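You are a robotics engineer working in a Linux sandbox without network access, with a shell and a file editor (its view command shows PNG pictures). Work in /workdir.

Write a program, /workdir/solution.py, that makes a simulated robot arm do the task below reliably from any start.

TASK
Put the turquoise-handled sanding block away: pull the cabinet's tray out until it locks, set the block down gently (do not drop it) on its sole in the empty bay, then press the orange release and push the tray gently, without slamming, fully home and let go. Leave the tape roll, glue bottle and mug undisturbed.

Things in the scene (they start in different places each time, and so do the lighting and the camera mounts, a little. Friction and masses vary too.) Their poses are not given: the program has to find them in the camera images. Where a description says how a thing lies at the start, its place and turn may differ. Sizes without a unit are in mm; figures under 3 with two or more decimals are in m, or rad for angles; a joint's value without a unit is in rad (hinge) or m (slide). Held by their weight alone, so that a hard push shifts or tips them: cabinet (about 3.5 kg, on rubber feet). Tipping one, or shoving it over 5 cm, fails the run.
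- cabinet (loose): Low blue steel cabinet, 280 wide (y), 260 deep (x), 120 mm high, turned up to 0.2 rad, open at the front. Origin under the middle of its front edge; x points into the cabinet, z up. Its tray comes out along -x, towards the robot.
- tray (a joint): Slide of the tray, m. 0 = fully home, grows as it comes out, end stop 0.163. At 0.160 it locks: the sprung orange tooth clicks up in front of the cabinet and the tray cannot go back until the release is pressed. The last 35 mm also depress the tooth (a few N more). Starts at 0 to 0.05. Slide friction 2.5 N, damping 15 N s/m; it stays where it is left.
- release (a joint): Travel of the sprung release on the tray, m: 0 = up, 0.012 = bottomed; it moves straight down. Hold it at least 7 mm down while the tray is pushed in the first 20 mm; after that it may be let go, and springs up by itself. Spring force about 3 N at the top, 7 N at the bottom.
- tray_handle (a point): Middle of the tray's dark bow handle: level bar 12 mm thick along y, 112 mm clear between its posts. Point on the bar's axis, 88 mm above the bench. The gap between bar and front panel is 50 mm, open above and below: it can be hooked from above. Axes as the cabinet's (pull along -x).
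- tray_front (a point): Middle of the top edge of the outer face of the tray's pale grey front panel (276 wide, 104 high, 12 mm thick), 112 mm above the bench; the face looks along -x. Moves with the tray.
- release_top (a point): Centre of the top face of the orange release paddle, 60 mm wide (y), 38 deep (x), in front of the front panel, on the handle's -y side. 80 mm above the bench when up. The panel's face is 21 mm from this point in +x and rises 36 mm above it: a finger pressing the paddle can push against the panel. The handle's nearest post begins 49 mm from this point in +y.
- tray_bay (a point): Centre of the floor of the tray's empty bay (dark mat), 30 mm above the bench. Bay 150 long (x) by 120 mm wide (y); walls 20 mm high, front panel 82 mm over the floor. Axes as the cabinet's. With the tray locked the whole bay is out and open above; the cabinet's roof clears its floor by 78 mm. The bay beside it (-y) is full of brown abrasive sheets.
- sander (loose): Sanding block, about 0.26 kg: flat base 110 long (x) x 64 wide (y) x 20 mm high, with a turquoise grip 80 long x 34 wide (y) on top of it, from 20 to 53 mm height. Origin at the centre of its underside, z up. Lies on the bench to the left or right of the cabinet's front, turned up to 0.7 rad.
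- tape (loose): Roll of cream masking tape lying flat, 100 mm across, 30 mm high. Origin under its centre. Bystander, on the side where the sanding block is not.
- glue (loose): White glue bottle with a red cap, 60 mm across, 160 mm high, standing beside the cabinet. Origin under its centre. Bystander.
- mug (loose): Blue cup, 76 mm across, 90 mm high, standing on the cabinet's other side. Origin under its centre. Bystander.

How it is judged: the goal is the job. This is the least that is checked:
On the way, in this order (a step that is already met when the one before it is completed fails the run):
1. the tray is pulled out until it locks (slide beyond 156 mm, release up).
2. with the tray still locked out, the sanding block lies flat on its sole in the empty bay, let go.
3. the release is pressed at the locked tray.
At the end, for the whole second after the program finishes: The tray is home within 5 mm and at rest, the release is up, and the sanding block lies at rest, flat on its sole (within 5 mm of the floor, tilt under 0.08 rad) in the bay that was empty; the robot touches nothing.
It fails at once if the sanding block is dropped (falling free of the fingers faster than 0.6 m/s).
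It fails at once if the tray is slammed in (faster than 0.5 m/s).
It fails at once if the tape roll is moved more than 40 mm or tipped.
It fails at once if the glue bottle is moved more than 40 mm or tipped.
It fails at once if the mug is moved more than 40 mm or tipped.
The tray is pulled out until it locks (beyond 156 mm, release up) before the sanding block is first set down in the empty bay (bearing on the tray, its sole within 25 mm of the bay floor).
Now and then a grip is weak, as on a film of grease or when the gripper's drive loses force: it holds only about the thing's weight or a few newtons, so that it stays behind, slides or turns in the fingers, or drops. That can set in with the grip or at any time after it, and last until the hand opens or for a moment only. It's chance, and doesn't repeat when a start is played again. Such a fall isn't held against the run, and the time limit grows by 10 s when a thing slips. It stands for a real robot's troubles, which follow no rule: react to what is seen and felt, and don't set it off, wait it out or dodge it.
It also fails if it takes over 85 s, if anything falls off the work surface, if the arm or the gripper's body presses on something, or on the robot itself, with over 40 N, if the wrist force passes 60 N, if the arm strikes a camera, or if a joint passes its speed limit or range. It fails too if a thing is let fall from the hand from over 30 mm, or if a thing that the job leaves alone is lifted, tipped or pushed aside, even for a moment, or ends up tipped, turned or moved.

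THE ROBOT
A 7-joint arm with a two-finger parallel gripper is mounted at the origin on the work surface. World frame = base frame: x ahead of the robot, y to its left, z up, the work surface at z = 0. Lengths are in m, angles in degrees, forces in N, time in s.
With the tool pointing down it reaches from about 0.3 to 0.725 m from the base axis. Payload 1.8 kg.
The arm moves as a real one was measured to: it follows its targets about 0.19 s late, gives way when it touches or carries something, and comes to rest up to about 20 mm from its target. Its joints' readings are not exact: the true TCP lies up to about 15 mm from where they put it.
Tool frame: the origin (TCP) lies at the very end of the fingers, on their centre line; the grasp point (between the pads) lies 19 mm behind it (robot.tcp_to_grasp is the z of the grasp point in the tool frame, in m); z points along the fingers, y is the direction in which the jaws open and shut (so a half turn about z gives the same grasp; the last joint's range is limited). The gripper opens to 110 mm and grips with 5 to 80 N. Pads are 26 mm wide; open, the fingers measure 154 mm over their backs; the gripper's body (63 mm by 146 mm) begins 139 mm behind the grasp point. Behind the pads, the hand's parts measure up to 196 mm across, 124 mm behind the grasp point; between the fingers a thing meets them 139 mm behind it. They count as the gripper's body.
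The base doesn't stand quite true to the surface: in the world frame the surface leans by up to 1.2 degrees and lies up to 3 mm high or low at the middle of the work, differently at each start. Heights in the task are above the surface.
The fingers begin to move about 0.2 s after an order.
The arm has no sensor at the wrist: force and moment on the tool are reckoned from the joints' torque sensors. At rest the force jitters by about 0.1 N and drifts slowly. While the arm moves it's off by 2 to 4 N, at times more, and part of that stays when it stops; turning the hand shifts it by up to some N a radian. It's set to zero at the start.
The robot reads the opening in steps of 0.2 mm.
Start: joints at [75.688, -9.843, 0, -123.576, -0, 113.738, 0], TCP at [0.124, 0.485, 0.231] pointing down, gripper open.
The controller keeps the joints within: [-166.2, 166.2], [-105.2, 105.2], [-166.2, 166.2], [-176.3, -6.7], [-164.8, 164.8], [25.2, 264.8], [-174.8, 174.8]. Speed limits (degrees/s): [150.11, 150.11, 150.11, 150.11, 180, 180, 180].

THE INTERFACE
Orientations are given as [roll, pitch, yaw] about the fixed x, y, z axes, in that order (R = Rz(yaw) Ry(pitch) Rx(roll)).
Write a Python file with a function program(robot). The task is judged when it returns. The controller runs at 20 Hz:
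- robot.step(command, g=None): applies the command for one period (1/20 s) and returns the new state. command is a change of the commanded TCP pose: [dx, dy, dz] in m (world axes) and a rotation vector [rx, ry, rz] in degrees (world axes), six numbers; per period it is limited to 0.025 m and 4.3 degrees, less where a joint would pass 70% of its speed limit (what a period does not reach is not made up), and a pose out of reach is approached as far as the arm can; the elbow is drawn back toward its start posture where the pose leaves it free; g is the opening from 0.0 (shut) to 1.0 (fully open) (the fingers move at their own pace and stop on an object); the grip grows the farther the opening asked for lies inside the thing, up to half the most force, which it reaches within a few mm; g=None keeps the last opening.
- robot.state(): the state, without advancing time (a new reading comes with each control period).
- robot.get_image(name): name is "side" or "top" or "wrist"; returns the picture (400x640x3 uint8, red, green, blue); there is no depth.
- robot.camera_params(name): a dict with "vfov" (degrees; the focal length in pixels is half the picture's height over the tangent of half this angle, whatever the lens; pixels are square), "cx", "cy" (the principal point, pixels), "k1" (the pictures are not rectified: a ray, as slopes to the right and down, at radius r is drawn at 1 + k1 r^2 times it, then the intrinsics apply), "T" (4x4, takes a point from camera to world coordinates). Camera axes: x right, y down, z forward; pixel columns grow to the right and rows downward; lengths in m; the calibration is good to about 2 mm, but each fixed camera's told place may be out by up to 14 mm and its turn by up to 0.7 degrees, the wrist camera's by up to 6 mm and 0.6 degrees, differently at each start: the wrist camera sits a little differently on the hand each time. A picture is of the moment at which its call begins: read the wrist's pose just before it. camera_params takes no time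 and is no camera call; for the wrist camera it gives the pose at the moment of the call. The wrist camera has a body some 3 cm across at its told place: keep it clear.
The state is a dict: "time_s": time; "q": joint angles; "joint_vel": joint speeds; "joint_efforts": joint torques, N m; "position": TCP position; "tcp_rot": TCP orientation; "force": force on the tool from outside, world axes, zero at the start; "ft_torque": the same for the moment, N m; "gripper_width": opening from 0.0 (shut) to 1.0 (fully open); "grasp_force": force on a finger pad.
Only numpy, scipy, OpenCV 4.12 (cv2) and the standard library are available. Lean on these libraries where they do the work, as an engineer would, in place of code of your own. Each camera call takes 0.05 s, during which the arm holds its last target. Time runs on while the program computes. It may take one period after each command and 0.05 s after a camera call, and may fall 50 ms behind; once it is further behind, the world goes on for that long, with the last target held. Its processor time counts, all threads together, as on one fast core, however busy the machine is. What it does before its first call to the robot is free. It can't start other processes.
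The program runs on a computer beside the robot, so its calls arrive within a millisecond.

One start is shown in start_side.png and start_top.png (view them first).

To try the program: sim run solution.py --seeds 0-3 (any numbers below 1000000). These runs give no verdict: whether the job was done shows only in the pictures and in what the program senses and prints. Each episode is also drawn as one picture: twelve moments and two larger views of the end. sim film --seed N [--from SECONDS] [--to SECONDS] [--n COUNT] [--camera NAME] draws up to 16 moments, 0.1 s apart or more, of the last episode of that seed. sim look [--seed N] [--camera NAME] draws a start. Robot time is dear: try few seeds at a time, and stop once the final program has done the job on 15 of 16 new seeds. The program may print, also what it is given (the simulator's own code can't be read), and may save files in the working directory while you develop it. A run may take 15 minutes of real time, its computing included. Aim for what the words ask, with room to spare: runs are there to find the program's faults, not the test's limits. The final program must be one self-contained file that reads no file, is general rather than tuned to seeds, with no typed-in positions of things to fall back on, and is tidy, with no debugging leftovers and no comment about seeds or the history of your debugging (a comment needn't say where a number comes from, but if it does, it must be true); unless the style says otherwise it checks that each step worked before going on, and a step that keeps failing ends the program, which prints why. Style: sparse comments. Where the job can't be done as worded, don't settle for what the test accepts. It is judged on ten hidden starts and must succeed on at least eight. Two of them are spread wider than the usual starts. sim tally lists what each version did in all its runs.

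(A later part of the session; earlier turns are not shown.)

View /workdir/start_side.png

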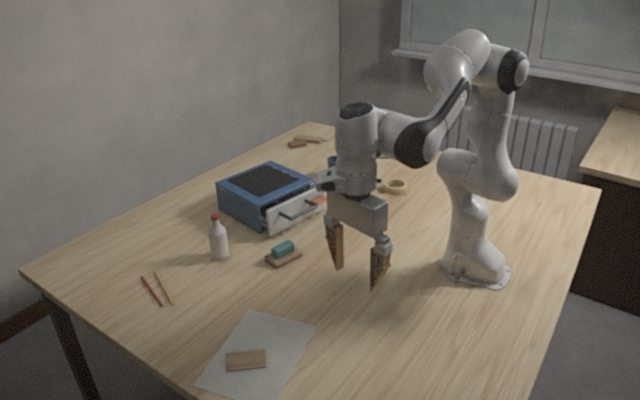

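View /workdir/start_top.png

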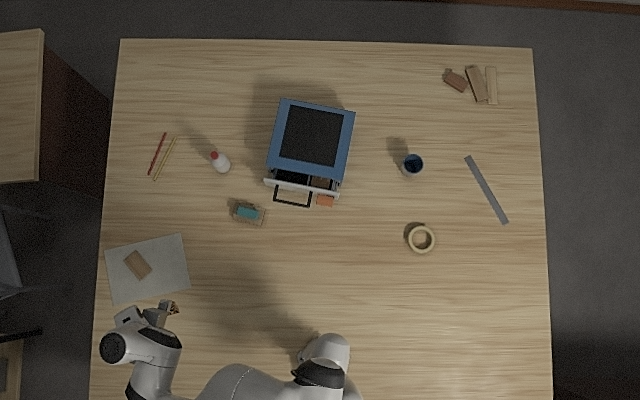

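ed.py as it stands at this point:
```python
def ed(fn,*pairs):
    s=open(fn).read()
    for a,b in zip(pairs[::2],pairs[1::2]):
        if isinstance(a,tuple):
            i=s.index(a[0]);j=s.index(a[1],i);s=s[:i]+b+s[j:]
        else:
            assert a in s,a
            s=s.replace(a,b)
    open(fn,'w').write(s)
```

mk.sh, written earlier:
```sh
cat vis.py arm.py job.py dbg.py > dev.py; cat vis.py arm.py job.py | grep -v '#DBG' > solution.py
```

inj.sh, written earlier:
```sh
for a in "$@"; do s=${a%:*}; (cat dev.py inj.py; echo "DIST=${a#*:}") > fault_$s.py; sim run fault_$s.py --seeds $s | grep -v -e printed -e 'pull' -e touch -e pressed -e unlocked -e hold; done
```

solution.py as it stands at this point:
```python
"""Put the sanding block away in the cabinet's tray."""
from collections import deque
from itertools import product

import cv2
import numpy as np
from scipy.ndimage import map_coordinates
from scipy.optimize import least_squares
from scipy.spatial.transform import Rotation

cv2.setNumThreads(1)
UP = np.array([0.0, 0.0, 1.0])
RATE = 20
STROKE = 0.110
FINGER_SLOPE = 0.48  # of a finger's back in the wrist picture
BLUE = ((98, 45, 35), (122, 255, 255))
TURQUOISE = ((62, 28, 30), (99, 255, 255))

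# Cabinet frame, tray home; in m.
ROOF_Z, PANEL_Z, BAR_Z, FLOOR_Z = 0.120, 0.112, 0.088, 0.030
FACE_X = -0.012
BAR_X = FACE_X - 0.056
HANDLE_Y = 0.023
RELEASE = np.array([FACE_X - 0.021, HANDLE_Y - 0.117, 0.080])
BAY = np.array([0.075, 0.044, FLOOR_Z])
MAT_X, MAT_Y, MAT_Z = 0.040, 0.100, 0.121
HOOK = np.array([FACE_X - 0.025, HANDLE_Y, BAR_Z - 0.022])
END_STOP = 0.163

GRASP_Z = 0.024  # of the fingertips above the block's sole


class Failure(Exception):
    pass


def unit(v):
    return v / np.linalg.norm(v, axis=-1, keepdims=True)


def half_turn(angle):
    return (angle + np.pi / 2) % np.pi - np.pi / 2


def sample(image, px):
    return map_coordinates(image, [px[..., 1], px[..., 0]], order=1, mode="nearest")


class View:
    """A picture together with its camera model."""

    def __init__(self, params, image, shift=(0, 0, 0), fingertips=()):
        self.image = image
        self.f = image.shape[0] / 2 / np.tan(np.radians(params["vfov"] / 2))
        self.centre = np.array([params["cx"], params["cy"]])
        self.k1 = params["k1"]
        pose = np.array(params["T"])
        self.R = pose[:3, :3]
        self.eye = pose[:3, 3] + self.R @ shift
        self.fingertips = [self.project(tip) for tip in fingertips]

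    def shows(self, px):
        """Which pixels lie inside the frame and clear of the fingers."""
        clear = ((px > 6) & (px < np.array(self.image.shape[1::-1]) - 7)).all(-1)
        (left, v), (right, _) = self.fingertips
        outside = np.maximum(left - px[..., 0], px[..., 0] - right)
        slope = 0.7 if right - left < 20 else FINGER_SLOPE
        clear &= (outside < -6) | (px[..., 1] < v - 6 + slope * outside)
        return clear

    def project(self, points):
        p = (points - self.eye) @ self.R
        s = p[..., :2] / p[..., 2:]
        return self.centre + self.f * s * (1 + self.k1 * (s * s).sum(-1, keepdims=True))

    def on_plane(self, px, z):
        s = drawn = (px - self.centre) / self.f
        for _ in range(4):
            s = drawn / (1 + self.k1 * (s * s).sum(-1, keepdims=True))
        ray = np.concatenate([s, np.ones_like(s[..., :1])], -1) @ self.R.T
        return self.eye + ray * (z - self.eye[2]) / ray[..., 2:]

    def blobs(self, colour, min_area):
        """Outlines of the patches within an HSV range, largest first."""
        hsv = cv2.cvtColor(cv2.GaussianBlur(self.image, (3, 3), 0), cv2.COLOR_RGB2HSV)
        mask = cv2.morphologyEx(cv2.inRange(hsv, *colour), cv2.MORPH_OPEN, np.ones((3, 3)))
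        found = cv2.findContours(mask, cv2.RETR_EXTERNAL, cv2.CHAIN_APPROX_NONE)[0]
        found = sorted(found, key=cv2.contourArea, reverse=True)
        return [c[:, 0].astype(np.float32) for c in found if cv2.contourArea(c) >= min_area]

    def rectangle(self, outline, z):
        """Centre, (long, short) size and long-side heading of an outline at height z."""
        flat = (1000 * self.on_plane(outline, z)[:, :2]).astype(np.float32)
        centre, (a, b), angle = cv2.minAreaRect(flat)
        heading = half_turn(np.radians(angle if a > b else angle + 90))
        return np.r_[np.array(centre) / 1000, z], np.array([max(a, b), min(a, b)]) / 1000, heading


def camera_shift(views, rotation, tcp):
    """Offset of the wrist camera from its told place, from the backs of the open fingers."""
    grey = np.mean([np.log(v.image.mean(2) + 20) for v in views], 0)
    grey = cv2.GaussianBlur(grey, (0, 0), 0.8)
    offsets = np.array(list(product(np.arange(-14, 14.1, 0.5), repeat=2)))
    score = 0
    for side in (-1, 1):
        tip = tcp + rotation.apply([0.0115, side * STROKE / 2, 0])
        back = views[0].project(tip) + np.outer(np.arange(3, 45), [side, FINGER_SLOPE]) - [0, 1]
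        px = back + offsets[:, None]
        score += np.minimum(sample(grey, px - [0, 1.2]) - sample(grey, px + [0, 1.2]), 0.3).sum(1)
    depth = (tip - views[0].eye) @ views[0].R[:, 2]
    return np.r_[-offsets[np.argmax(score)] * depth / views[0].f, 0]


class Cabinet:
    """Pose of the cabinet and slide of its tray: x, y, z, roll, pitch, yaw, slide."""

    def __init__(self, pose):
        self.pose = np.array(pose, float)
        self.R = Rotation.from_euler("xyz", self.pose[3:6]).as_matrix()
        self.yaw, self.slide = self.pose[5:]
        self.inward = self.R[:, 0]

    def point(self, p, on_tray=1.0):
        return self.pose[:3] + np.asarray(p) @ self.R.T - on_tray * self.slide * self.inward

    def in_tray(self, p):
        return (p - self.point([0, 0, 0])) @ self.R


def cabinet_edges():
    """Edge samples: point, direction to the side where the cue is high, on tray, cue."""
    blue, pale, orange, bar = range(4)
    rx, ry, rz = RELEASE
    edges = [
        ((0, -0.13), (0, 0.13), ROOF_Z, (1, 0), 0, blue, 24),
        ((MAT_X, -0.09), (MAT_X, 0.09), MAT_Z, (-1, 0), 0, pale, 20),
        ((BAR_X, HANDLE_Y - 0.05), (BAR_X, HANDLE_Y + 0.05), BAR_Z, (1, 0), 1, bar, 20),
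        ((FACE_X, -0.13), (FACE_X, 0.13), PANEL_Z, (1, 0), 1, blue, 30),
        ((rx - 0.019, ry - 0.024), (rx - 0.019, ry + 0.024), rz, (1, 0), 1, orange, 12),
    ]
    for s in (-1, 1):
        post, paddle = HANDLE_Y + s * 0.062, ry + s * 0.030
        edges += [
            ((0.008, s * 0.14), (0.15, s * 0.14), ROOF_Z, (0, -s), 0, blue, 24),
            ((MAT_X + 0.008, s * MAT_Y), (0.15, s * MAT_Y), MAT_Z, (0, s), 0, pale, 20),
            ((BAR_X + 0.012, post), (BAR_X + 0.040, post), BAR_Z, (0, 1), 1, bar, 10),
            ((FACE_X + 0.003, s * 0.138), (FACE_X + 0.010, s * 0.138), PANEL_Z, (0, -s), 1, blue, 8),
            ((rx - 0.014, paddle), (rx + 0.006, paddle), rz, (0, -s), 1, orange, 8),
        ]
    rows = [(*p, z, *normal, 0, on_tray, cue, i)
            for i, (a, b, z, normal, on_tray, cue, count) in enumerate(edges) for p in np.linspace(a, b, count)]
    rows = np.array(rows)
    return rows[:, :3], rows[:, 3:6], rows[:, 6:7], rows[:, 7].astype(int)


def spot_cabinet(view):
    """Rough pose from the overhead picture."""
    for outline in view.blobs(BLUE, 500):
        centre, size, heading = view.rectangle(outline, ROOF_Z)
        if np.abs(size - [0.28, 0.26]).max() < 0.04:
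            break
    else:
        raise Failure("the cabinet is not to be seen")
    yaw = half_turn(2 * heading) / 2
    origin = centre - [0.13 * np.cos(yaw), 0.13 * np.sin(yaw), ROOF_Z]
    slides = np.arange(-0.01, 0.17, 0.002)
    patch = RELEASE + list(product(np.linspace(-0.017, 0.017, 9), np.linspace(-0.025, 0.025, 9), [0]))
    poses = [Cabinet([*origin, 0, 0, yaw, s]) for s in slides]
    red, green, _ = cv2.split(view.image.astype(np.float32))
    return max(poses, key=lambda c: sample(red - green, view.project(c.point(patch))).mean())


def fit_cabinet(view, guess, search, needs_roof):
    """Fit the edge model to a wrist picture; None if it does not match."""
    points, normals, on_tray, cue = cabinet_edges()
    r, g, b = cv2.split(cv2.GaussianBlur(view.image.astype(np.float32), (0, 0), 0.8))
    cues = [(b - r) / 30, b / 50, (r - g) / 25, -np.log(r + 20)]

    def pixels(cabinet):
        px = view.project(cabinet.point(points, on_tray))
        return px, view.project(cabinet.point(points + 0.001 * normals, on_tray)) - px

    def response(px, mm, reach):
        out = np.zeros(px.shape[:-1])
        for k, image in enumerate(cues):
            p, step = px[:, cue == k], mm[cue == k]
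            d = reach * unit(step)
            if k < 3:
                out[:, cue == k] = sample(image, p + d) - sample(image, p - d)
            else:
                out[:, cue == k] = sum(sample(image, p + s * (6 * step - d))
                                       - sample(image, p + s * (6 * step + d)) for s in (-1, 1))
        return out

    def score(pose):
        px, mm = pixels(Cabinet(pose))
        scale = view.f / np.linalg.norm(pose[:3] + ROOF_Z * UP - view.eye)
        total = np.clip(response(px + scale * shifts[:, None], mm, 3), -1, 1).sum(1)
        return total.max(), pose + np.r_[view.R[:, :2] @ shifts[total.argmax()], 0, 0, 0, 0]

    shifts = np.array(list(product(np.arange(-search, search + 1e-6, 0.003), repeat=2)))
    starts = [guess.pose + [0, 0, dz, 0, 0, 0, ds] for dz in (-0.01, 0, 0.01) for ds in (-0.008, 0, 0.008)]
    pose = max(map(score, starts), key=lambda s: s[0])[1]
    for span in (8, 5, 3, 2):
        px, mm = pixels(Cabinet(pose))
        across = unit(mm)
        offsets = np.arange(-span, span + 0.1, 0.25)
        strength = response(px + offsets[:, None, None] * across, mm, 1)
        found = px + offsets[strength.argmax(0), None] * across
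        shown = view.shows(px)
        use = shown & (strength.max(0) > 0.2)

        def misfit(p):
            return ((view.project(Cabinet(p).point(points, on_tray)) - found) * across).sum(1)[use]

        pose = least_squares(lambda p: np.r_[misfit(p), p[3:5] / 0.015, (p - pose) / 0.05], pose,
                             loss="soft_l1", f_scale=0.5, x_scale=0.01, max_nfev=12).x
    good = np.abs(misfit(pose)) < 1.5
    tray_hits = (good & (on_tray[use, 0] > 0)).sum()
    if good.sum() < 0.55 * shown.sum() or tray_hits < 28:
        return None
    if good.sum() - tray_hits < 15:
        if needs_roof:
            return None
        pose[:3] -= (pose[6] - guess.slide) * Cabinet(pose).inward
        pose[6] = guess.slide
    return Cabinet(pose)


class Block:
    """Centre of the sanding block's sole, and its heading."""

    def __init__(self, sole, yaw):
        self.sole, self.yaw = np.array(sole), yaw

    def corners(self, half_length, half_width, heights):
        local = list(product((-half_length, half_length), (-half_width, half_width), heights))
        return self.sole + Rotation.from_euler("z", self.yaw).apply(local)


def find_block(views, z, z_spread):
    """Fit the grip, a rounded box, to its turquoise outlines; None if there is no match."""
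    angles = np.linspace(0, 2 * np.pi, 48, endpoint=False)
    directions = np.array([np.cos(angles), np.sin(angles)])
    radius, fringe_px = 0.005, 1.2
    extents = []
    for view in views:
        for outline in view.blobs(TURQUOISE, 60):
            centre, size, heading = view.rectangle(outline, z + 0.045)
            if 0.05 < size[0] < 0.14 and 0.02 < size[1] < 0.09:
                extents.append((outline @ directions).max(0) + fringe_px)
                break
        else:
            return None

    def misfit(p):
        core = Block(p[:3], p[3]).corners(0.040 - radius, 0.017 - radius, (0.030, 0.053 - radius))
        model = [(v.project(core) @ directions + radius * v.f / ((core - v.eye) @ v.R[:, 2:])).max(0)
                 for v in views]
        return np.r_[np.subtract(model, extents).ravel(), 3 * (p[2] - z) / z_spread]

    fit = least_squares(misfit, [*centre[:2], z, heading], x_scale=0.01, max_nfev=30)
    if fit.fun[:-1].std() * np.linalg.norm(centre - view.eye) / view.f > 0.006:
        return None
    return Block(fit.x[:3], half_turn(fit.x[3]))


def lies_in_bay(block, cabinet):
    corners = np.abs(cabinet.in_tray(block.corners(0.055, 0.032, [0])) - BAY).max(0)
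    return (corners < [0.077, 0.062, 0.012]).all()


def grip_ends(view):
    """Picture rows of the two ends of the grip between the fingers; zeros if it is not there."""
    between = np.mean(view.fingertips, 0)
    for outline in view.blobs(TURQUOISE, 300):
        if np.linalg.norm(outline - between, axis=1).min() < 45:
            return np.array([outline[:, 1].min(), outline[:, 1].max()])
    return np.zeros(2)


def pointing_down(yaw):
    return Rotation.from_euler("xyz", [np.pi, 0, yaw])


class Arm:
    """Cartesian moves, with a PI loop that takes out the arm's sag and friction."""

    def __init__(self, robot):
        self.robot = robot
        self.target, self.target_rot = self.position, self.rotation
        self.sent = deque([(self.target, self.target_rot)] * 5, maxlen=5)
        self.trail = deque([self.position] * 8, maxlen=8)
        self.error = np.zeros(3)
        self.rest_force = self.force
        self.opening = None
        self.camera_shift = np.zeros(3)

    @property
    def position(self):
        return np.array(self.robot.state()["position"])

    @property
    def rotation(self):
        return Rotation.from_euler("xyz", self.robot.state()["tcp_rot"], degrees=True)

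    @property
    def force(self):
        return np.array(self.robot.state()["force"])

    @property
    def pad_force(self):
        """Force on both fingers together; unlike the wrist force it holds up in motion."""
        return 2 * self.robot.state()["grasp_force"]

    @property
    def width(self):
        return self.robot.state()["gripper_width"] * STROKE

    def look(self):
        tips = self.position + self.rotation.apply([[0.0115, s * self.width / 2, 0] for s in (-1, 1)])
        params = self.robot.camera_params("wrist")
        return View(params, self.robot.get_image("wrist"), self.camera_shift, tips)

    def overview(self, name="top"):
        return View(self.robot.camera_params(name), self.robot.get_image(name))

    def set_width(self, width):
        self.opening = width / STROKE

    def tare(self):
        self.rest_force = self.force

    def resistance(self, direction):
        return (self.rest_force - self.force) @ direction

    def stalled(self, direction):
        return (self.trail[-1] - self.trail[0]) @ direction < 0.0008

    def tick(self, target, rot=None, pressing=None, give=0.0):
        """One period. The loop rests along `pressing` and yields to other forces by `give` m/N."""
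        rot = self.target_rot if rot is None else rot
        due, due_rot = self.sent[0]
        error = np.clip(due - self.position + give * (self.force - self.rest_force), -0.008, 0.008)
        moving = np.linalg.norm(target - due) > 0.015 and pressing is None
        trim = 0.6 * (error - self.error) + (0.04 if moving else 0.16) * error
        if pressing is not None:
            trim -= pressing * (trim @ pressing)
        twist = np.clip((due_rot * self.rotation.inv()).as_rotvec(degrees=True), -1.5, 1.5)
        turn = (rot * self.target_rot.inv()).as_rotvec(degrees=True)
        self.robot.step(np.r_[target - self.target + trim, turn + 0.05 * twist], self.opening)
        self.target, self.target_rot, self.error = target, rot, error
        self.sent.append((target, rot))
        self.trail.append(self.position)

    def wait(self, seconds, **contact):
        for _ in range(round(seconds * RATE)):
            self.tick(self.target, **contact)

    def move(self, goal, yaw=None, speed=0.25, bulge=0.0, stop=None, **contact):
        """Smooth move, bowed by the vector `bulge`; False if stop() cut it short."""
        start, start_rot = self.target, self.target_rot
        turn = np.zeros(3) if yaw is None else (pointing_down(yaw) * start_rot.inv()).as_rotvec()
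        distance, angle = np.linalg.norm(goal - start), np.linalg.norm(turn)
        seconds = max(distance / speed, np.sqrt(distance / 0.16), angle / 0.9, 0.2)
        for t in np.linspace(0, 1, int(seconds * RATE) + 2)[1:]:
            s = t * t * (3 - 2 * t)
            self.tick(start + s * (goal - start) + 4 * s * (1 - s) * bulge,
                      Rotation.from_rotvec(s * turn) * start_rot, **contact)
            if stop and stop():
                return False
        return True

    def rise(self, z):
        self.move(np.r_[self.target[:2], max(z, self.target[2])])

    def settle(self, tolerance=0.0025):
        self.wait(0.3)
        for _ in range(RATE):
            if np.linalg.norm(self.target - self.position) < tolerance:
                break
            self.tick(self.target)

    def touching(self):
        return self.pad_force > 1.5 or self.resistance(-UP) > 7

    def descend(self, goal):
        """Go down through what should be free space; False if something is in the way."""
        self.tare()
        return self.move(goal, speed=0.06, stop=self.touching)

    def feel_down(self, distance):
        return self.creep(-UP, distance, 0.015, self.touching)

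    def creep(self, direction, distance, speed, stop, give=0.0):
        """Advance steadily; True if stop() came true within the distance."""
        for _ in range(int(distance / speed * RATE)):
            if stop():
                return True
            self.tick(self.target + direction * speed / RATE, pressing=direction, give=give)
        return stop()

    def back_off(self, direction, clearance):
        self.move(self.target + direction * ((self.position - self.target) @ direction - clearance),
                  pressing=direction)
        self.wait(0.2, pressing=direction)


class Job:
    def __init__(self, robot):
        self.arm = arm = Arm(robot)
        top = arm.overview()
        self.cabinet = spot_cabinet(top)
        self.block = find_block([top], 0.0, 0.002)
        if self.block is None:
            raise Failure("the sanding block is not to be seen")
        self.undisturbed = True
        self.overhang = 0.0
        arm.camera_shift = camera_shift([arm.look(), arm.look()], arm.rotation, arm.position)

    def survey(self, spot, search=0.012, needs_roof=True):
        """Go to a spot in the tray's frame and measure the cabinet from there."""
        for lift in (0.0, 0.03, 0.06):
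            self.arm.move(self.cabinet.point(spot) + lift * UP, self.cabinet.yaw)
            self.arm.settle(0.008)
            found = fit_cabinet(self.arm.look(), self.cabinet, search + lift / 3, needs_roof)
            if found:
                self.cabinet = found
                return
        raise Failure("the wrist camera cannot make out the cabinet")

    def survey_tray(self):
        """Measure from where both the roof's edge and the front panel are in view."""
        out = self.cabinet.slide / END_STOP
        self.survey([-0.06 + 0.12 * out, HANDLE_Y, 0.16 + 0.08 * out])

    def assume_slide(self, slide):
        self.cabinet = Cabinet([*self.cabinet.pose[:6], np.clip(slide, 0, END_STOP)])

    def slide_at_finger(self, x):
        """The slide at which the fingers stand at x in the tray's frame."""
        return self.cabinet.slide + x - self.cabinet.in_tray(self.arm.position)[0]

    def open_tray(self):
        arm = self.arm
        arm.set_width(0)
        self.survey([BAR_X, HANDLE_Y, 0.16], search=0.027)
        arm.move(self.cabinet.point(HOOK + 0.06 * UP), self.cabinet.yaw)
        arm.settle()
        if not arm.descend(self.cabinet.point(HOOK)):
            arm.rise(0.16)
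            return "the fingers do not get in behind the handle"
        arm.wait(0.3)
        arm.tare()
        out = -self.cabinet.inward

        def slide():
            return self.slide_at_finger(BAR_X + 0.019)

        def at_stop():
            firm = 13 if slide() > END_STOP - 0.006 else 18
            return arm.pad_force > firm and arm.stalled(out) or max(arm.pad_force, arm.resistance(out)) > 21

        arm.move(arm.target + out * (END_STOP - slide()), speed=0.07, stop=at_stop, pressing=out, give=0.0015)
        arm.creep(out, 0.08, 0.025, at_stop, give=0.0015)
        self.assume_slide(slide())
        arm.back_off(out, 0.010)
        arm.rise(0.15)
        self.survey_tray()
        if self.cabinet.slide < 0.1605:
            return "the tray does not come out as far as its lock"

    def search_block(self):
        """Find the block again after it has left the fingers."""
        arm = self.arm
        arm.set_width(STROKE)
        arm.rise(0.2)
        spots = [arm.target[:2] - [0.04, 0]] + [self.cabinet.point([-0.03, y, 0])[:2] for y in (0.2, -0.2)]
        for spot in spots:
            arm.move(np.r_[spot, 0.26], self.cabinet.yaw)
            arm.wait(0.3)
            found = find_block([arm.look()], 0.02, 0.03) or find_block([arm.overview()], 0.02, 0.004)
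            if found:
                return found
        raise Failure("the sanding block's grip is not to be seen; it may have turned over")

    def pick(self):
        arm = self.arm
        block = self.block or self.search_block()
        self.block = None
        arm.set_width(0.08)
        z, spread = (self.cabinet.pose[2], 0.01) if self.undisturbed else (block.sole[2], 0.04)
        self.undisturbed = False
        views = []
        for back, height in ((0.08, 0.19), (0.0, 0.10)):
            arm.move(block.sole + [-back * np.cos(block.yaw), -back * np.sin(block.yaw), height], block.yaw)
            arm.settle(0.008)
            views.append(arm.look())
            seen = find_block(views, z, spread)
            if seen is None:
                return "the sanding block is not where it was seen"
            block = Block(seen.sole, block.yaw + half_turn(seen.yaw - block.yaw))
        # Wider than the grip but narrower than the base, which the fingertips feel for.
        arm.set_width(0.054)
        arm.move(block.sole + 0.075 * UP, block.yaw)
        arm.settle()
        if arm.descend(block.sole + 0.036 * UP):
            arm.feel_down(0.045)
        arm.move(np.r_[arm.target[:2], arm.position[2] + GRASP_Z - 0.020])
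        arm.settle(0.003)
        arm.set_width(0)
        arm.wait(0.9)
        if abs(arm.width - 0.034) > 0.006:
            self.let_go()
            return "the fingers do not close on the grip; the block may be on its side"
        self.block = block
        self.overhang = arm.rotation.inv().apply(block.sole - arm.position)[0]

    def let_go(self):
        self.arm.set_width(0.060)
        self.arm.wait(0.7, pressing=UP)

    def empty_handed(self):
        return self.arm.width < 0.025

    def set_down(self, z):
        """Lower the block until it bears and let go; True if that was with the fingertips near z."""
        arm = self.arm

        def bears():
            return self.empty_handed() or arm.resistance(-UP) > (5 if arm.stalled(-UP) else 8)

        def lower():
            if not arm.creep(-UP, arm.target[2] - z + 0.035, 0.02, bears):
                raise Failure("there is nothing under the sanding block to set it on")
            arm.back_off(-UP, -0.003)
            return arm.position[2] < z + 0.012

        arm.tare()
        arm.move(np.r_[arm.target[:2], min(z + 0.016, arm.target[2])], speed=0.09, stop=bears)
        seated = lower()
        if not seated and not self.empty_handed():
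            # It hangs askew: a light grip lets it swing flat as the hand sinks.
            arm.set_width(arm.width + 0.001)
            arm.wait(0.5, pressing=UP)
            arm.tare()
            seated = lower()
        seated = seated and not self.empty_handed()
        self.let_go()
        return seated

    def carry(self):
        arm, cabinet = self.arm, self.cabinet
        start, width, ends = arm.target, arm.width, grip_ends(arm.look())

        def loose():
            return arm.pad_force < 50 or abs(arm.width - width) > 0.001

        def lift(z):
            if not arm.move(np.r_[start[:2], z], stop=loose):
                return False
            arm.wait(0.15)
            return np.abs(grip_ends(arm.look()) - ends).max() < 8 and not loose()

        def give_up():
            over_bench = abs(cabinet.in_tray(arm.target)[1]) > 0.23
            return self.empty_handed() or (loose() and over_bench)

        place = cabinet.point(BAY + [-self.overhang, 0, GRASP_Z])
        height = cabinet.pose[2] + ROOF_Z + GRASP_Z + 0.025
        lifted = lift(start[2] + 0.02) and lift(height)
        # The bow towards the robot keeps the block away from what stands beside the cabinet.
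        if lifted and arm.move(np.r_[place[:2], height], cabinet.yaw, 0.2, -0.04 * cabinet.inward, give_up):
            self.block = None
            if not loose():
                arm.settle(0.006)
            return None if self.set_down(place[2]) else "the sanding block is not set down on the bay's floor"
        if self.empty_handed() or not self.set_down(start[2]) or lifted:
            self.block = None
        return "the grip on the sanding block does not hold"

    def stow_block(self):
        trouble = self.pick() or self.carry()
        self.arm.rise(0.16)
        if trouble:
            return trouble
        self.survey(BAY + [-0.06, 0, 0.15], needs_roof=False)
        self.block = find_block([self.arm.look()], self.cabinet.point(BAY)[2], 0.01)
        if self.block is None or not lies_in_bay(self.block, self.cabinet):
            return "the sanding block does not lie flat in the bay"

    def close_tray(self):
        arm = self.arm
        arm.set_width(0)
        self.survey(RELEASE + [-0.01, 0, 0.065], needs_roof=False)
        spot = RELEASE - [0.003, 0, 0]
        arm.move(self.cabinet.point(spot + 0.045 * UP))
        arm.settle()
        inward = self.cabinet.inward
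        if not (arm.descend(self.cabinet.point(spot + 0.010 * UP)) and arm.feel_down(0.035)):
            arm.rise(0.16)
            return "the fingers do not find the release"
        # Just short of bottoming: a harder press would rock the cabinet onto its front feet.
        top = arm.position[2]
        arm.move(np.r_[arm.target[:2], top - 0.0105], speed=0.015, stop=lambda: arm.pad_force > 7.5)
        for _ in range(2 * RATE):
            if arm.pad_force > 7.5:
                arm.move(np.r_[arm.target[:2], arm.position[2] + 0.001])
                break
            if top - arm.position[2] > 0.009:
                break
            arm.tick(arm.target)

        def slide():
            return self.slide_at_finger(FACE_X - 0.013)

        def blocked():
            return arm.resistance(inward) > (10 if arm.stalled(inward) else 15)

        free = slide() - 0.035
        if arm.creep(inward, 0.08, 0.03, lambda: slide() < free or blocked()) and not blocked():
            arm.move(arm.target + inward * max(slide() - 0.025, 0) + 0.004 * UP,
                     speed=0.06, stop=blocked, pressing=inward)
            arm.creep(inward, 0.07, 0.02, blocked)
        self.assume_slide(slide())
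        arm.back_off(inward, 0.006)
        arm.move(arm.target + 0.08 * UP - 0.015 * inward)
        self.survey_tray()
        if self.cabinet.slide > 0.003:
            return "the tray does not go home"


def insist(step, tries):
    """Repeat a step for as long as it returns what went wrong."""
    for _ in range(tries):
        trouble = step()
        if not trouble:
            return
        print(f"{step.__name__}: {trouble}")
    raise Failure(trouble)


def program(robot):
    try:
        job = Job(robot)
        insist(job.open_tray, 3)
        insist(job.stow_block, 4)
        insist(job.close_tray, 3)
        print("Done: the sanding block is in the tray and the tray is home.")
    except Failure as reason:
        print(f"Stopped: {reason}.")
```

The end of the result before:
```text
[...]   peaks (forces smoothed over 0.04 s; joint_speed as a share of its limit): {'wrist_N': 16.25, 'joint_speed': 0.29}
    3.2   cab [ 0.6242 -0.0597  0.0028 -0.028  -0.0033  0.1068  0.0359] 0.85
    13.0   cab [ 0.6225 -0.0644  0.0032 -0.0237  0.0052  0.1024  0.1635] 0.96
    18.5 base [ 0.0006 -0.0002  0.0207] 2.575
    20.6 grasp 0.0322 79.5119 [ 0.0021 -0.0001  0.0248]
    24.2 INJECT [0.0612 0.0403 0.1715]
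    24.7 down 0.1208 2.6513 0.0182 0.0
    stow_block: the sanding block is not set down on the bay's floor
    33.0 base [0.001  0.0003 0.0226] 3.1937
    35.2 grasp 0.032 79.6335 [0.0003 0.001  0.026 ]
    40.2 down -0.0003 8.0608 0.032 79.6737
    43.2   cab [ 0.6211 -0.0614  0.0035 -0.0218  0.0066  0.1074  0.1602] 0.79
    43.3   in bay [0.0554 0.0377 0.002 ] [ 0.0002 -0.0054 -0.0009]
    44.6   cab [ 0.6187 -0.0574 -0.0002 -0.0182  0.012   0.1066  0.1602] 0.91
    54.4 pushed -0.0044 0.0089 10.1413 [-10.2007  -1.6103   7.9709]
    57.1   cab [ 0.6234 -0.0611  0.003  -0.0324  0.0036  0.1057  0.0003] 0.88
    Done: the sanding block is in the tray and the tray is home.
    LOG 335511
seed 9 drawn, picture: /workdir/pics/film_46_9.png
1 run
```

```bash
cd /workdir; python3 - <<'E'
from ed import ed
ed('job.py','''            arm.set_width(arm.width + 0.001)
            arm.wait(0.5, pressing=UP)
''','''            for width in arm.width + np.arange(0.001, 0.003, 0.0002):
                arm.set_width(width)
                arm.wait(0.3, pressing=UP)
                if arm.pad_force < 14:
                    break
''',"arm.pad_force < 50","arm.pad_force < 65")
E
sh mk.sh; sh inj.sh '7:0.08;G=.4;N=5' | grep -v '  block'; cat solution.py
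```

```text
seed 7: ran (73.82 s, 0.12 s of it while the program computed)
  peaks (forces smoothed over 0.04 s; joint_speed as a share of its limit): {'wrist_N': 16.67, 'joint_speed': 0.59}
    3.1   cab [ 0.5879 -0.0529  0.0037 -0.0164 -0.0055 -0.1083  0.0148] 0.87
    13.1   cab [ 0.5867 -0.0566  0.0038 -0.005  -0.0113 -0.1118  0.1638] 0.95
    19.5 base [-0.0015  0.0009  0.0279] 3.3948
    21.0 grasp 0.0318 79.9561 [ 0.0025 -0.0012  0.0301]
    24.2 INJECT [ 0.0249 -0.0341  0.1709]
    24.7 down 0.122 0.8449 0.0182 0.0
    stow_block: the sanding block is not set down on the bay's floor
    31.2 base [-0.0006 -0.0003  0.0354] 5.6051
    33.5 grasp 0.032 79.9 [ 0.0004 -0.0001  0.0389]
    37.3 down 0.0342 10.166 0.0318 79.8445
    40.0 down 0.0297 8.0504 0.0334 11.4325
    stow_block: the sanding block is not set down on the bay's floor
    48.2 base [0.0008 0.0001 0.023 ] 4.7626
    50.2 grasp 0.0318 79.9849 [0.0013 0.0007 0.0268]
    55.5 down -0.0004 6.4897 0.0318 80.0096
    58.5   cab [ 0.5874 -0.0527  0.0042 -0.0006 -0.0097 -0.1079  0.1619] 0.88
    58.6   in bay [0.057  0.0387 0.0036] [-0.0019 -0.0066 -0.0031]
    59.9   cab [ 0.5847 -0.0485 -0.0001 -0.0012 -0.003  -0.1055  0.1619] 0.91
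    69.8 pushed -0.0029 0.0058 20.8009 [-10.2337   0.7992   7.9733]
    72.5   cab [ 0.5879 -0.0533  0.0039 -0.0108 -0.0109 -0.1074  0.0002] 0.85
    Done: the sanding block is in the tray and the tray is home.
    LOG 273435
seed 7 drawn, picture: /workdir/pics/film_47_7.png
1 run
"""Put the sanding block away in the cabinet's tray."""
from collections import deque
from itertools import product

import cv2
import numpy as np
from scipy.ndimage import map_coordinates
from scipy.optimize import least_squares
from scipy.spatial.transform import Rotation

cv2.setNumThreads(1)
UP = np.array([0.0, 0.0, 1.0])
RATE = 20
STROKE = 0.110
FINGER_SLOPE = 0.48  # of a finger's back in the wrist picture
BLUE = ((98, 45, 35), (122, 255, 255))
TURQUOISE = ((62, 28, 30), (99, 255, 255))

# Cabinet frame, tray home; in m.
ROOF_Z, PANEL_Z, BAR_Z, FLOOR_Z = 0.120, 0.112, 0.088, 0.030
FACE_X = -0.012
BAR_X = FACE_X - 0.056
HANDLE_Y = 0.023
RELEASE = np.array([FACE_X - 0.021, HANDLE_Y - 0.117, 0.080])
BAY = np.array([0.075, 0.044, FLOOR_Z])
MAT_X, MAT_Y, MAT_Z = 0.040, 0.100, 0.121
HOOK = np.array([FACE_X - 0.025, HANDLE_Y, BAR_Z - 0.022])
END_STOP = 0.163

GRASP_Z = 0.024  # of the fingertips above the block's sole


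class Failure(Exception):
    pass


def unit(v):
    return v / np.linalg.norm(v, axis=-1, keepdims=True)


def half_turn(angle):
    return (angle + np.pi / 2) % np.pi - np.pi / 2


def sample(image, px):
    return map_coordinates(image, [px[..., 1], px[..., 0]], order=1, mode="nearest")


class View:
    """A picture together with its camera model."""

    def __init__(self, params, image, shift=(0, 0, 0), fingertips=()):
        self.image = image
        self.f = image.shape[0] / 2 / np.tan(np.radians(params["vfov"] / 2))
        self.centre = np.array([params["cx"], params["cy"]])
        self.k1 = params["k1"]
        pose = np.array(params["T"])
        self.R = pose[:3, :3]
        self.eye = pose[:3, 3] + self.R @ shift
        self.fingertips = [self.project(tip) for tip in fingertips]

    def shows(self, px):
        """Which pixels lie inside the frame and clear of the fingers."""
        clear = ((px > 6) & (px < np.array(self.image.shape[1::-1]) - 7)).all(-1)
        (left, v), (right, _) = self.fingertips
        outside = np.maximum(left - px[..., 0], px[..., 0] - right)
        slope = 0.7 if right - left < 20 else FINGER_SLOPE
        clear &= (outside < -6) | (px[..., 1] < v - 6 + slope * outside)
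        return clear

    def project(self, points):
        p = (points - self.eye) @ self.R
        s = p[..., :2] / p[..., 2:]
        return self.centre + self.f * s * (1 + self.k1 * (s * s).sum(-1, keepdims=True))

    def on_plane(self, px, z):
        s = drawn = (px - self.centre) / self.f
        for _ in range(4):
            s = drawn / (1 + self.k1 * (s * s).sum(-1, keepdims=True))
        ray = np.concatenate([s, np.ones_like(s[..., :1])], -1) @ self.R.T
        return self.eye + ray * (z - self.eye[2]) / ray[..., 2:]

    def blobs(self, colour, min_area):
        """Outlines of the patches within an HSV range, largest first."""
        hsv = cv2.cvtColor(cv2.GaussianBlur(self.image, (3, 3), 0), cv2.COLOR_RGB2HSV)
        mask = cv2.morphologyEx(cv2.inRange(hsv, *colour), cv2.MORPH_OPEN, np.ones((3, 3)))
        found = cv2.findContours(mask, cv2.RETR_EXTERNAL, cv2.CHAIN_APPROX_NONE)[0]
        found = sorted(found, key=cv2.contourArea, reverse=True)
        return [c[:, 0].astype(np.float32) for c in found if cv2.contourArea(c) >= min_area]

    def rectangle(self, outline, z):
        """Centre, (long, short) size and long-side heading of an outline at height z."""
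        flat = (1000 * self.on_plane(outline, z)[:, :2]).astype(np.float32)
        centre, (a, b), angle = cv2.minAreaRect(flat)
        heading = half_turn(np.radians(angle if a > b else angle + 90))
        return np.r_[np.array(centre) / 1000, z], np.array([max(a, b), min(a, b)]) / 1000, heading


def camera_shift(views, rotation, tcp):
    """Offset of the wrist camera from its told place, from the backs of the open fingers."""
    grey = np.mean([np.log(v.image.mean(2) + 20) for v in views], 0)
    grey = cv2.GaussianBlur(grey, (0, 0), 0.8)
    offsets = np.array(list(product(np.arange(-14, 14.1, 0.5), repeat=2)))
    score = 0
    for side in (-1, 1):
        tip = tcp + rotation.apply([0.0115, side * STROKE / 2, 0])
        back = views[0].project(tip) + np.outer(np.arange(3, 45), [side, FINGER_SLOPE]) - [0, 1]
        px = back + offsets[:, None]
        score += np.minimum(sample(grey, px - [0, 1.2]) - sample(grey, px + [0, 1.2]), 0.3).sum(1)
    depth = (tip - views[0].eye) @ views[0].R[:, 2]
    return np.r_[-offsets[np.argmax(score)] * depth / views[0].f, 0]


class Cabinet:
    """Pose of the cabinet and slide of its tray: x, y, z, roll, pitch, yaw, slide."""

    def __init__(self, pose):
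        self.pose = np.array(pose, float)
        self.R = Rotation.from_euler("xyz", self.pose[3:6]).as_matrix()
        self.yaw, self.slide = self.pose[5:]
        self.inward = self.R[:, 0]

    def point(self, p, on_tray=1.0):
        return self.pose[:3] + np.asarray(p) @ self.R.T - on_tray * self.slide * self.inward

    def in_tray(self, p):
        return (p - self.point([0, 0, 0])) @ self.R


def cabinet_edges():
    """Edge samples: point, direction to the side where the cue is high, on tray, cue."""
    blue, pale, orange, bar = range(4)
    rx, ry, rz = RELEASE
    edges = [
        ((0, -0.13), (0, 0.13), ROOF_Z, (1, 0), 0, blue, 24),
        ((MAT_X, -0.09), (MAT_X, 0.09), MAT_Z, (-1, 0), 0, pale, 20),
        ((BAR_X, HANDLE_Y - 0.05), (BAR_X, HANDLE_Y + 0.05), BAR_Z, (1, 0), 1, bar, 20),
        ((FACE_X, -0.13), (FACE_X, 0.13), PANEL_Z, (1, 0), 1, blue, 30),
        ((rx - 0.019, ry - 0.024), (rx - 0.019, ry + 0.024), rz, (1, 0), 1, orange, 12),
    ]
    for s in (-1, 1):
        post, paddle = HANDLE_Y + s * 0.062, ry + s * 0.030
        edges += [
            ((0.008, s * 0.14), (0.15, s * 0.14), ROOF_Z, (0, -s), 0, blue, 24),
            ((MAT_X + 0.008, s * MAT_Y), (0.15, s * MAT_Y), MAT_Z, (0, s), 0, pale, 20),
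            ((BAR_X + 0.012, post), (BAR_X + 0.040, post), BAR_Z, (0, 1), 1, bar, 10),
            ((FACE_X + 0.003, s * 0.138), (FACE_X + 0.010, s * 0.138), PANEL_Z, (0, -s), 1, blue, 8),
            ((rx - 0.014, paddle), (rx + 0.006, paddle), rz, (0, -s), 1, orange, 8),
        ]
    rows = [(*p, z, *normal, 0, on_tray, cue, i)
            for i, (a, b, z, normal, on_tray, cue, count) in enumerate(edges) for p in np.linspace(a, b, count)]
    rows = np.array(rows)
    return rows[:, :3], rows[:, 3:6], rows[:, 6:7], rows[:, 7].astype(int)


def spot_cabinet(view):
    """Rough pose from the overhead picture."""
    for outline in view.blobs(BLUE, 500):
        centre, size, heading = view.rectangle(outline, ROOF_Z)
        if np.abs(size - [0.28, 0.26]).max() < 0.04:
            break
    else:
        raise Failure("the cabinet is not to be seen")
    yaw = half_turn(2 * heading) / 2
    origin = centre - [0.13 * np.cos(yaw), 0.13 * np.sin(yaw), ROOF_Z]
    slides = np.arange(-0.01, 0.17, 0.002)
    patch = RELEASE + list(product(np.linspace(-0.017, 0.017, 9), np.linspace(-0.025, 0.025, 9), [0]))
    poses = [Cabinet([*origin, 0, 0, yaw, s]) for s in slides]
    red, green, _ = cv2.split(view.image.astype(np.float32))
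    return max(poses, key=lambda c: sample(red - green, view.project(c.point(patch))).mean())


def fit_cabinet(view, guess, search, needs_roof):
    """Fit the edge model to a wrist picture; None if it does not match."""
    points, normals, on_tray, cue = cabinet_edges()
    r, g, b = cv2.split(cv2.GaussianBlur(view.image.astype(np.float32), (0, 0), 0.8))
    cues = [(b - r) / 30, b / 50, (r - g) / 25, -np.log(r + 20)]

    def pixels(cabinet):
        px = view.project(cabinet.point(points, on_tray))
        return px, view.project(cabinet.point(points + 0.001 * normals, on_tray)) - px

    def response(px, mm, reach):
        out = np.zeros(px.shape[:-1])
        for k, image in enumerate(cues):
            p, step = px[:, cue == k], mm[cue == k]
            d = reach * unit(step)
            if k < 3:
                out[:, cue == k] = sample(image, p + d) - sample(image, p - d)
            else:
                out[:, cue == k] = sum(sample(image, p + s * (6 * step - d))
                                       - sample(image, p + s * (6 * step + d)) for s in (-1, 1))
        return out

    def score(pose):
        px, mm = pixels(Cabinet(pose))
        scale = view.f / np.linalg.norm(pose[:3] + ROOF_Z * UP - view.eye)
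        total = np.clip(response(px + scale * shifts[:, None], mm, 3), -1, 1).sum(1)
        return total.max(), pose + np.r_[view.R[:, :2] @ shifts[total.argmax()], 0, 0, 0, 0]

    shifts = np.array(list(product(np.arange(-search, search + 1e-6, 0.003), repeat=2)))
    starts = [guess.pose + [0, 0, dz, 0, 0, 0, ds] for dz in (-0.01, 0, 0.01) for ds in (-0.008, 0, 0.008)]
    pose = max(map(score, starts), key=lambda s: s[0])[1]
    for span in (8, 5, 3, 2):
        px, mm = pixels(Cabinet(pose))
        across = unit(mm)
        offsets = np.arange(-span, span + 0.1, 0.25)
        strength = response(px + offsets[:, None, None] * across, mm, 1)
        found = px + offsets[strength.argmax(0), None] * across
        shown = view.shows(px)
        use = shown & (strength.max(0) > 0.2)

        def misfit(p):
            return ((view.project(Cabinet(p).point(points, on_tray)) - found) * across).sum(1)[use]

        pose = least_squares(lambda p: np.r_[misfit(p), p[3:5] / 0.015, (p - pose) / 0.05], pose,
                             loss="soft_l1", f_scale=0.5, x_scale=0.01, max_nfev=12).x
    good = np.abs(misfit(pose)) < 1.5
    tray_hits = (good & (on_tray[use, 0] > 0)).sum()
    if good.sum() < 0.55 * shown.sum() or tray_hits < 28:
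        return None
    if good.sum() - tray_hits < 15:
        if needs_roof:
            return None
        pose[:3] -= (pose[6] - guess.slide) * Cabinet(pose).inward
        pose[6] = guess.slide
    return Cabinet(pose)


class Block:
    """Centre of the sanding block's sole, and its heading."""

    def __init__(self, sole, yaw):
        self.sole, self.yaw = np.array(sole), yaw

    def corners(self, half_length, half_width, heights):
        local = list(product((-half_length, half_length), (-half_width, half_width), heights))
        return self.sole + Rotation.from_euler("z", self.yaw).apply(local)


def find_block(views, z, z_spread):
    """Fit the grip, a rounded box, to its turquoise outlines; None if there is no match."""
    angles = np.linspace(0, 2 * np.pi, 48, endpoint=False)
    directions = np.array([np.cos(angles), np.sin(angles)])
    radius, fringe_px = 0.005, 1.2
    extents = []
    for view in views:
        for outline in view.blobs(TURQUOISE, 60):
            centre, size, heading = view.rectangle(outline, z + 0.045)
            if 0.05 < size[0] < 0.14 and 0.02 < size[1] < 0.09:
                extents.append((outline @ directions).max(0) + fringe_px)
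                break
        else:
            return None

    def misfit(p):
        core = Block(p[:3], p[3]).corners(0.040 - radius, 0.017 - radius, (0.030, 0.053 - radius))
        model = [(v.project(core) @ directions + radius * v.f / ((core - v.eye) @ v.R[:, 2:])).max(0)
                 for v in views]
        return np.r_[np.subtract(model, extents).ravel(), 3 * (p[2] - z) / z_spread]

    fit = least_squares(misfit, [*centre[:2], z, heading], x_scale=0.01, max_nfev=30)
    if fit.fun[:-1].std() * np.linalg.norm(centre - view.eye) / view.f > 0.006:
        return None
    return Block(fit.x[:3], half_turn(fit.x[3]))


def lies_in_bay(block, cabinet):
    corners = np.abs(cabinet.in_tray(block.corners(0.055, 0.032, [0])) - BAY).max(0)
    return (corners < [0.077, 0.062, 0.012]).all()


def grip_ends(view):
    """Picture rows of the two ends of the grip between the fingers; zeros if it is not there."""
    between = np.mean(view.fingertips, 0)
    for outline in view.blobs(TURQUOISE, 300):
        if np.linalg.norm(outline - between, axis=1).min() < 45:
            return np.array([outline[:, 1].min(), outline[:, 1].max()])
    return np.zeros(2)


def pointing_down(yaw):
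    return Rotation.from_euler("xyz", [np.pi, 0, yaw])


class Arm:
    """Cartesian moves, with a PI loop that takes out the arm's sag and friction."""

    def __init__(self, robot):
        self.robot = robot
        self.target, self.target_rot = self.position, self.rotation
        self.sent = deque([(self.target, self.target_rot)] * 5, maxlen=5)
        self.trail = deque([self.position] * 8, maxlen=8)
        self.error = np.zeros(3)
        self.rest_force = self.force
        self.opening = None
        self.camera_shift = np.zeros(3)

    @property
    def position(self):
        return np.array(self.robot.state()["position"])

    @property
    def rotation(self):
        return Rotation.from_euler("xyz", self.robot.state()["tcp_rot"], degrees=True)

    @property
    def force(self):
        return np.array(self.robot.state()["force"])

    @property
    def pad_force(self):
        """Force on both fingers together; unlike the wrist force it holds up in motion."""
        return 2 * self.robot.state()["grasp_force"]

    @property
    def width(self):
        return self.robot.state()["gripper_width"] * STROKE

    def look(self):
        tips = self.position + self.rotation.apply([[0.0115, s * self.width / 2, 0] for s in (-1, 1)])
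        params = self.robot.camera_params("wrist")
        return View(params, self.robot.get_image("wrist"), self.camera_shift, tips)

    def overview(self, name="top"):
        return View(self.robot.camera_params(name), self.robot.get_image(name))

    def set_width(self, width):
        self.opening = width / STROKE

    def tare(self):
        self.rest_force = self.force

    def resistance(self, direction):
        return (self.rest_force - self.force) @ direction

    def stalled(self, direction):
        return (self.trail[-1] - self.trail[0]) @ direction < 0.0008

    def tick(self, target, rot=None, pressing=None, give=0.0):
        """One period. The loop rests along `pressing` and yields to other forces by `give` m/N."""
        rot = self.target_rot if rot is None else rot
        due, due_rot = self.sent[0]
        error = np.clip(due - self.position + give * (self.force - self.rest_force), -0.008, 0.008)
        moving = np.linalg.norm(target - due) > 0.015 and pressing is None
        trim = 0.6 * (error - self.error) + (0.04 if moving else 0.16) * error
        if pressing is not None:
            trim -= pressing * (trim @ pressing)
        twist = np.clip((due_rot * self.rotation.inv()).as_rotvec(degrees=True), -1.5, 1.5)
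        turn = (rot * self.target_rot.inv()).as_rotvec(degrees=True)
        self.robot.step(np.r_[target - self.target + trim, turn + 0.05 * twist], self.opening)
        self.target, self.target_rot, self.error = target, rot, error
        self.sent.append((target, rot))
        self.trail.append(self.position)

    def wait(self, seconds, **contact):
        for _ in range(round(seconds * RATE)):
            self.tick(self.target, **contact)

    def move(self, goal, yaw=None, speed=0.25, bulge=0.0, stop=None, **contact):
        """Smooth move, bowed by the vector `bulge`; False if stop() cut it short."""
        start, start_rot = self.target, self.target_rot
        turn = np.zeros(3) if yaw is None else (pointing_down(yaw) * start_rot.inv()).as_rotvec()
        distance, angle = np.linalg.norm(goal - start), np.linalg.norm(turn)
        seconds = max(distance / speed, np.sqrt(distance / 0.16), angle / 0.9, 0.2)
        for t in np.linspace(0, 1, int(seconds * RATE) + 2)[1:]:
            s = t * t * (3 - 2 * t)
            self.tick(start + s * (goal - start) + 4 * s * (1 - s) * bulge,
                      Rotation.from_rotvec(s * turn) * start_rot, **contact)
            if stop and stop():
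                return False
        return True

    def rise(self, z):
        self.move(np.r_[self.target[:2], max(z, self.target[2])])

    def settle(self, tolerance=0.0025):
        self.wait(0.3)
        for _ in range(RATE):
            if np.linalg.norm(self.target - self.position) < tolerance:
                break
            self.tick(self.target)

    def touching(self):
        return self.pad_force > 1.5 or self.resistance(-UP) > 7

    def descend(self, goal):
        """Go down through what should be free space; False if something is in the way."""
        self.tare()
        return self.move(goal, speed=0.06, stop=self.touching)

    def feel_down(self, distance):
        return self.creep(-UP, distance, 0.015, self.touching)

    def creep(self, direction, distance, speed, stop, give=0.0):
        """Advance steadily; True if stop() came true within the distance."""
        for _ in range(int(distance / speed * RATE)):
            if stop():
                return True
            self.tick(self.target + direction * speed / RATE, pressing=direction, give=give)
        return stop()

    def back_off(self, direction, clearance):
        self.move(self.target + direction * ((self.position - self.target) @ direction - clearance),
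                  pressing=direction)
        self.wait(0.2, pressing=direction)


class Job:
    def __init__(self, robot):
        self.arm = arm = Arm(robot)
        top = arm.overview()
        self.cabinet = spot_cabinet(top)
        self.block = find_block([top], 0.0, 0.002)
        if self.block is None:
            raise Failure("the sanding block is not to be seen")
        self.undisturbed = True
        self.overhang = 0.0
        arm.camera_shift = camera_shift([arm.look(), arm.look()], arm.rotation, arm.position)

    def survey(self, spot, search=0.012, needs_roof=True):
        """Go to a spot in the tray's frame and measure the cabinet from there."""
        for lift in (0.0, 0.03, 0.06):
            self.arm.move(self.cabinet.point(spot) + lift * UP, self.cabinet.yaw)
            self.arm.settle(0.008)
            found = fit_cabinet(self.arm.look(), self.cabinet, search + lift / 3, needs_roof)
            if found:
                self.cabinet = found
                return
        raise Failure("the wrist camera cannot make out the cabinet")

    def survey_tray(self):
        """Measure from where both the roof's edge and the front panel are in view."""
        out = self.cabinet.slide / END_STOP
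        self.survey([-0.06 + 0.12 * out, HANDLE_Y, 0.16 + 0.08 * out])

    def assume_slide(self, slide):
        self.cabinet = Cabinet([*self.cabinet.pose[:6], np.clip(slide, 0, END_STOP)])

    def slide_at_finger(self, x):
        """The slide at which the fingers stand at x in the tray's frame."""
        return self.cabinet.slide + x - self.cabinet.in_tray(self.arm.position)[0]

    def open_tray(self):
        arm = self.arm
        arm.set_width(0)
        self.survey([BAR_X, HANDLE_Y, 0.16], search=0.027)
        arm.move(self.cabinet.point(HOOK + 0.06 * UP), self.cabinet.yaw)
        arm.settle()
        if not arm.descend(self.cabinet.point(HOOK)):
            arm.rise(0.16)
            return "the fingers do not get in behind the handle"
        arm.wait(0.3)
        arm.tare()
        out = -self.cabinet.inward

        def slide():
            return self.slide_at_finger(BAR_X + 0.019)

        def at_stop():
            firm = 13 if slide() > END_STOP - 0.006 else 18
            return arm.pad_force > firm and arm.stalled(out) or max(arm.pad_force, arm.resistance(out)) > 21

        arm.move(arm.target + out * (END_STOP - slide()), speed=0.07, stop=at_stop, pressing=out, give=0.0015)
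        arm.creep(out, 0.08, 0.025, at_stop, give=0.0015)
        self.assume_slide(slide())
        arm.back_off(out, 0.010)
        arm.rise(0.15)
        self.survey_tray()
        if self.cabinet.slide < 0.1605:
            return "the tray does not come out as far as its lock"

    def search_block(self):
        """Find the block again after it has left the fingers."""
        arm = self.arm
        arm.set_width(STROKE)
        arm.rise(0.2)
        spots = [arm.target[:2] - [0.04, 0]] + [self.cabinet.point([-0.03, y, 0])[:2] for y in (0.2, -0.2)]
        for spot in spots:
            arm.move(np.r_[spot, 0.26], self.cabinet.yaw)
            arm.wait(0.3)
            found = find_block([arm.look()], 0.02, 0.03) or find_block([arm.overview()], 0.02, 0.004)
            if found:
                return found
        raise Failure("the sanding block's grip is not to be seen; it may have turned over")

    def pick(self):
        arm = self.arm
        block = self.block or self.search_block()
        self.block = None
        arm.set_width(0.08)
        z, spread = (self.cabinet.pose[2], 0.01) if self.undisturbed else (block.sole[2], 0.04)
        self.undisturbed = False
        views = []
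        for back, height in ((0.08, 0.19), (0.0, 0.10)):
            arm.move(block.sole + [-back * np.cos(block.yaw), -back * np.sin(block.yaw), height], block.yaw)
            arm.settle(0.008)
            views.append(arm.look())
            seen = find_block(views, z, spread)
            if seen is None:
                return "the sanding block is not where it was seen"
            block = Block(seen.sole, block.yaw + half_turn(seen.yaw - block.yaw))
        # Wider than the grip but narrower than the base, which the fingertips feel for.
        arm.set_width(0.054)
        arm.move(block.sole + 0.075 * UP, block.yaw)
        arm.settle()
        if arm.descend(block.sole + 0.036 * UP):
            arm.feel_down(0.045)
        arm.move(np.r_[arm.target[:2], arm.position[2] + GRASP_Z - 0.020])
        arm.settle(0.003)
        arm.set_width(0)
        arm.wait(0.9)
        if abs(arm.width - 0.034) > 0.006:
            self.let_go()
            return "the fingers do not close on the grip; the block may be on its side"
        self.block = block
        self.overhang = arm.rotation.inv().apply(block.sole - arm.position)[0]

    def let_go(self):
        self.arm.set_width(0.060)
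        self.arm.wait(0.7, pressing=UP)

    def empty_handed(self):
        return self.arm.width < 0.025

    def set_down(self, z):
        """Lower the block until it bears and let go; True if that was with the fingertips near z."""
        arm = self.arm

        def bears():
            return self.empty_handed() or arm.resistance(-UP) > (5 if arm.stalled(-UP) else 8)

        def lower():
            if not arm.creep(-UP, arm.target[2] - z + 0.035, 0.02, bears):
                raise Failure("there is nothing under the sanding block to set it on")
            arm.back_off(-UP, -0.003)
            return arm.position[2] < z + 0.012

        arm.tare()
        arm.move(np.r_[arm.target[:2], min(z + 0.016, arm.target[2])], speed=0.09, stop=bears)
        seated = lower()
        if not seated and not self.empty_handed():
            # It hangs askew: a light grip lets it swing flat as the hand sinks.
            for width in arm.width + np.arange(0.001, 0.003, 0.0002):
                arm.set_width(width)
                arm.wait(0.3, pressing=UP)
                if arm.pad_force < 14:
                    break
            arm.tare()
            seated = lower()
        seated = seated and not self.empty_handed()
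        self.let_go()
        return seated

    def carry(self):
        arm, cabinet = self.arm, self.cabinet
        start, width, ends = arm.target, arm.width, grip_ends(arm.look())

        def loose():
            return arm.pad_force < 65 or abs(arm.width - width) > 0.001

        def lift(z):
            if not arm.move(np.r_[start[:2], z], stop=loose):
                return False
            arm.wait(0.15)
            return np.abs(grip_ends(arm.look()) - ends).max() < 8 and not loose()

        def give_up():
            over_bench = abs(cabinet.in_tray(arm.target)[1]) > 0.23
            return self.empty_handed() or (loose() and over_bench)

        place = cabinet.point(BAY + [-self.overhang, 0, GRASP_Z])
        height = cabinet.pose[2] + ROOF_Z + GRASP_Z + 0.025
        lifted = lift(start[2] + 0.02) and lift(height)
        # The bow towards the robot keeps the block away from what stands beside the cabinet.
        if lifted and arm.move(np.r_[place[:2], height], cabinet.yaw, 0.2, -0.04 * cabinet.inward, give_up):
            self.block = None
            if not loose():
                arm.settle(0.006)
            return None if self.set_down(place[2]) else "the sanding block is not set down on the bay's floor"
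        if self.empty_handed() or not self.set_down(start[2]) or lifted:
            self.block = None
        return "the grip on the sanding block does not hold"

    def stow_block(self):
        trouble = self.pick() or self.carry()
        self.arm.rise(0.16)
        if trouble:
            return trouble
        self.survey(BAY + [-0.06, 0, 0.15], needs_roof=False)
        self.block = find_block([self.arm.look()], self.cabinet.point(BAY)[2], 0.01)
        if self.block is None or not lies_in_bay(self.block, self.cabinet):
            return "the sanding block does not lie flat in the bay"

    def close_tray(self):
        arm = self.arm
        arm.set_width(0)
        self.survey(RELEASE + [-0.01, 0, 0.065], needs_roof=False)
        spot = RELEASE - [0.003, 0, 0]
        arm.move(self.cabinet.point(spot + 0.045 * UP))
        arm.settle()
        inward = self.cabinet.inward
        if not (arm.descend(self.cabinet.point(spot + 0.010 * UP)) and arm.feel_down(0.035)):
            arm.rise(0.16)
            return "the fingers do not find the release"
        # Just short of bottoming: a harder press would rock the cabinet onto its front feet.
        top = arm.position[2]
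        arm.move(np.r_[arm.target[:2], top - 0.0105], speed=0.015, stop=lambda: arm.pad_force > 7.5)
        for _ in range(2 * RATE):
            if arm.pad_force > 7.5:
                arm.move(np.r_[arm.target[:2], arm.position[2] + 0.001])
                break
            if top - arm.position[2] > 0.009:
                break
            arm.tick(arm.target)

        def slide():
            return self.slide_at_finger(FACE_X - 0.013)

        def blocked():
            return arm.resistance(inward) > (10 if arm.stalled(inward) else 15)

        free = slide() - 0.035
        if arm.creep(inward, 0.08, 0.03, lambda: slide() < free or blocked()) and not blocked():
            arm.move(arm.target + inward * max(slide() - 0.025, 0) + 0.004 * UP,
                     speed=0.06, stop=blocked, pressing=inward)
            arm.creep(inward, 0.07, 0.02, blocked)
        self.assume_slide(slide())
        arm.back_off(inward, 0.006)
        arm.move(arm.target + 0.08 * UP - 0.015 * inward)
        self.survey_tray()
        if self.cabinet.slide > 0.003:
            return "the tray does not go home"


def insist(step, tries):
    """Repeat a step for as long as it returns what went wrong."""
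    for _ in range(tries):
        trouble = step()
        if not trouble:
            return
        print(f"{step.__name__}: {trouble}")
    raise Failure(trouble)


def program(robot):
    try:
        job = Job(robot)
        insist(job.open_tray, 3)
        insist(job.stow_block, 4)
        insist(job.close_tray, 3)
        print("Done: the sanding block is in the tray and the tray is home.")
    except Failure as reason:
        print(f"Stopped: {reason}.")
```

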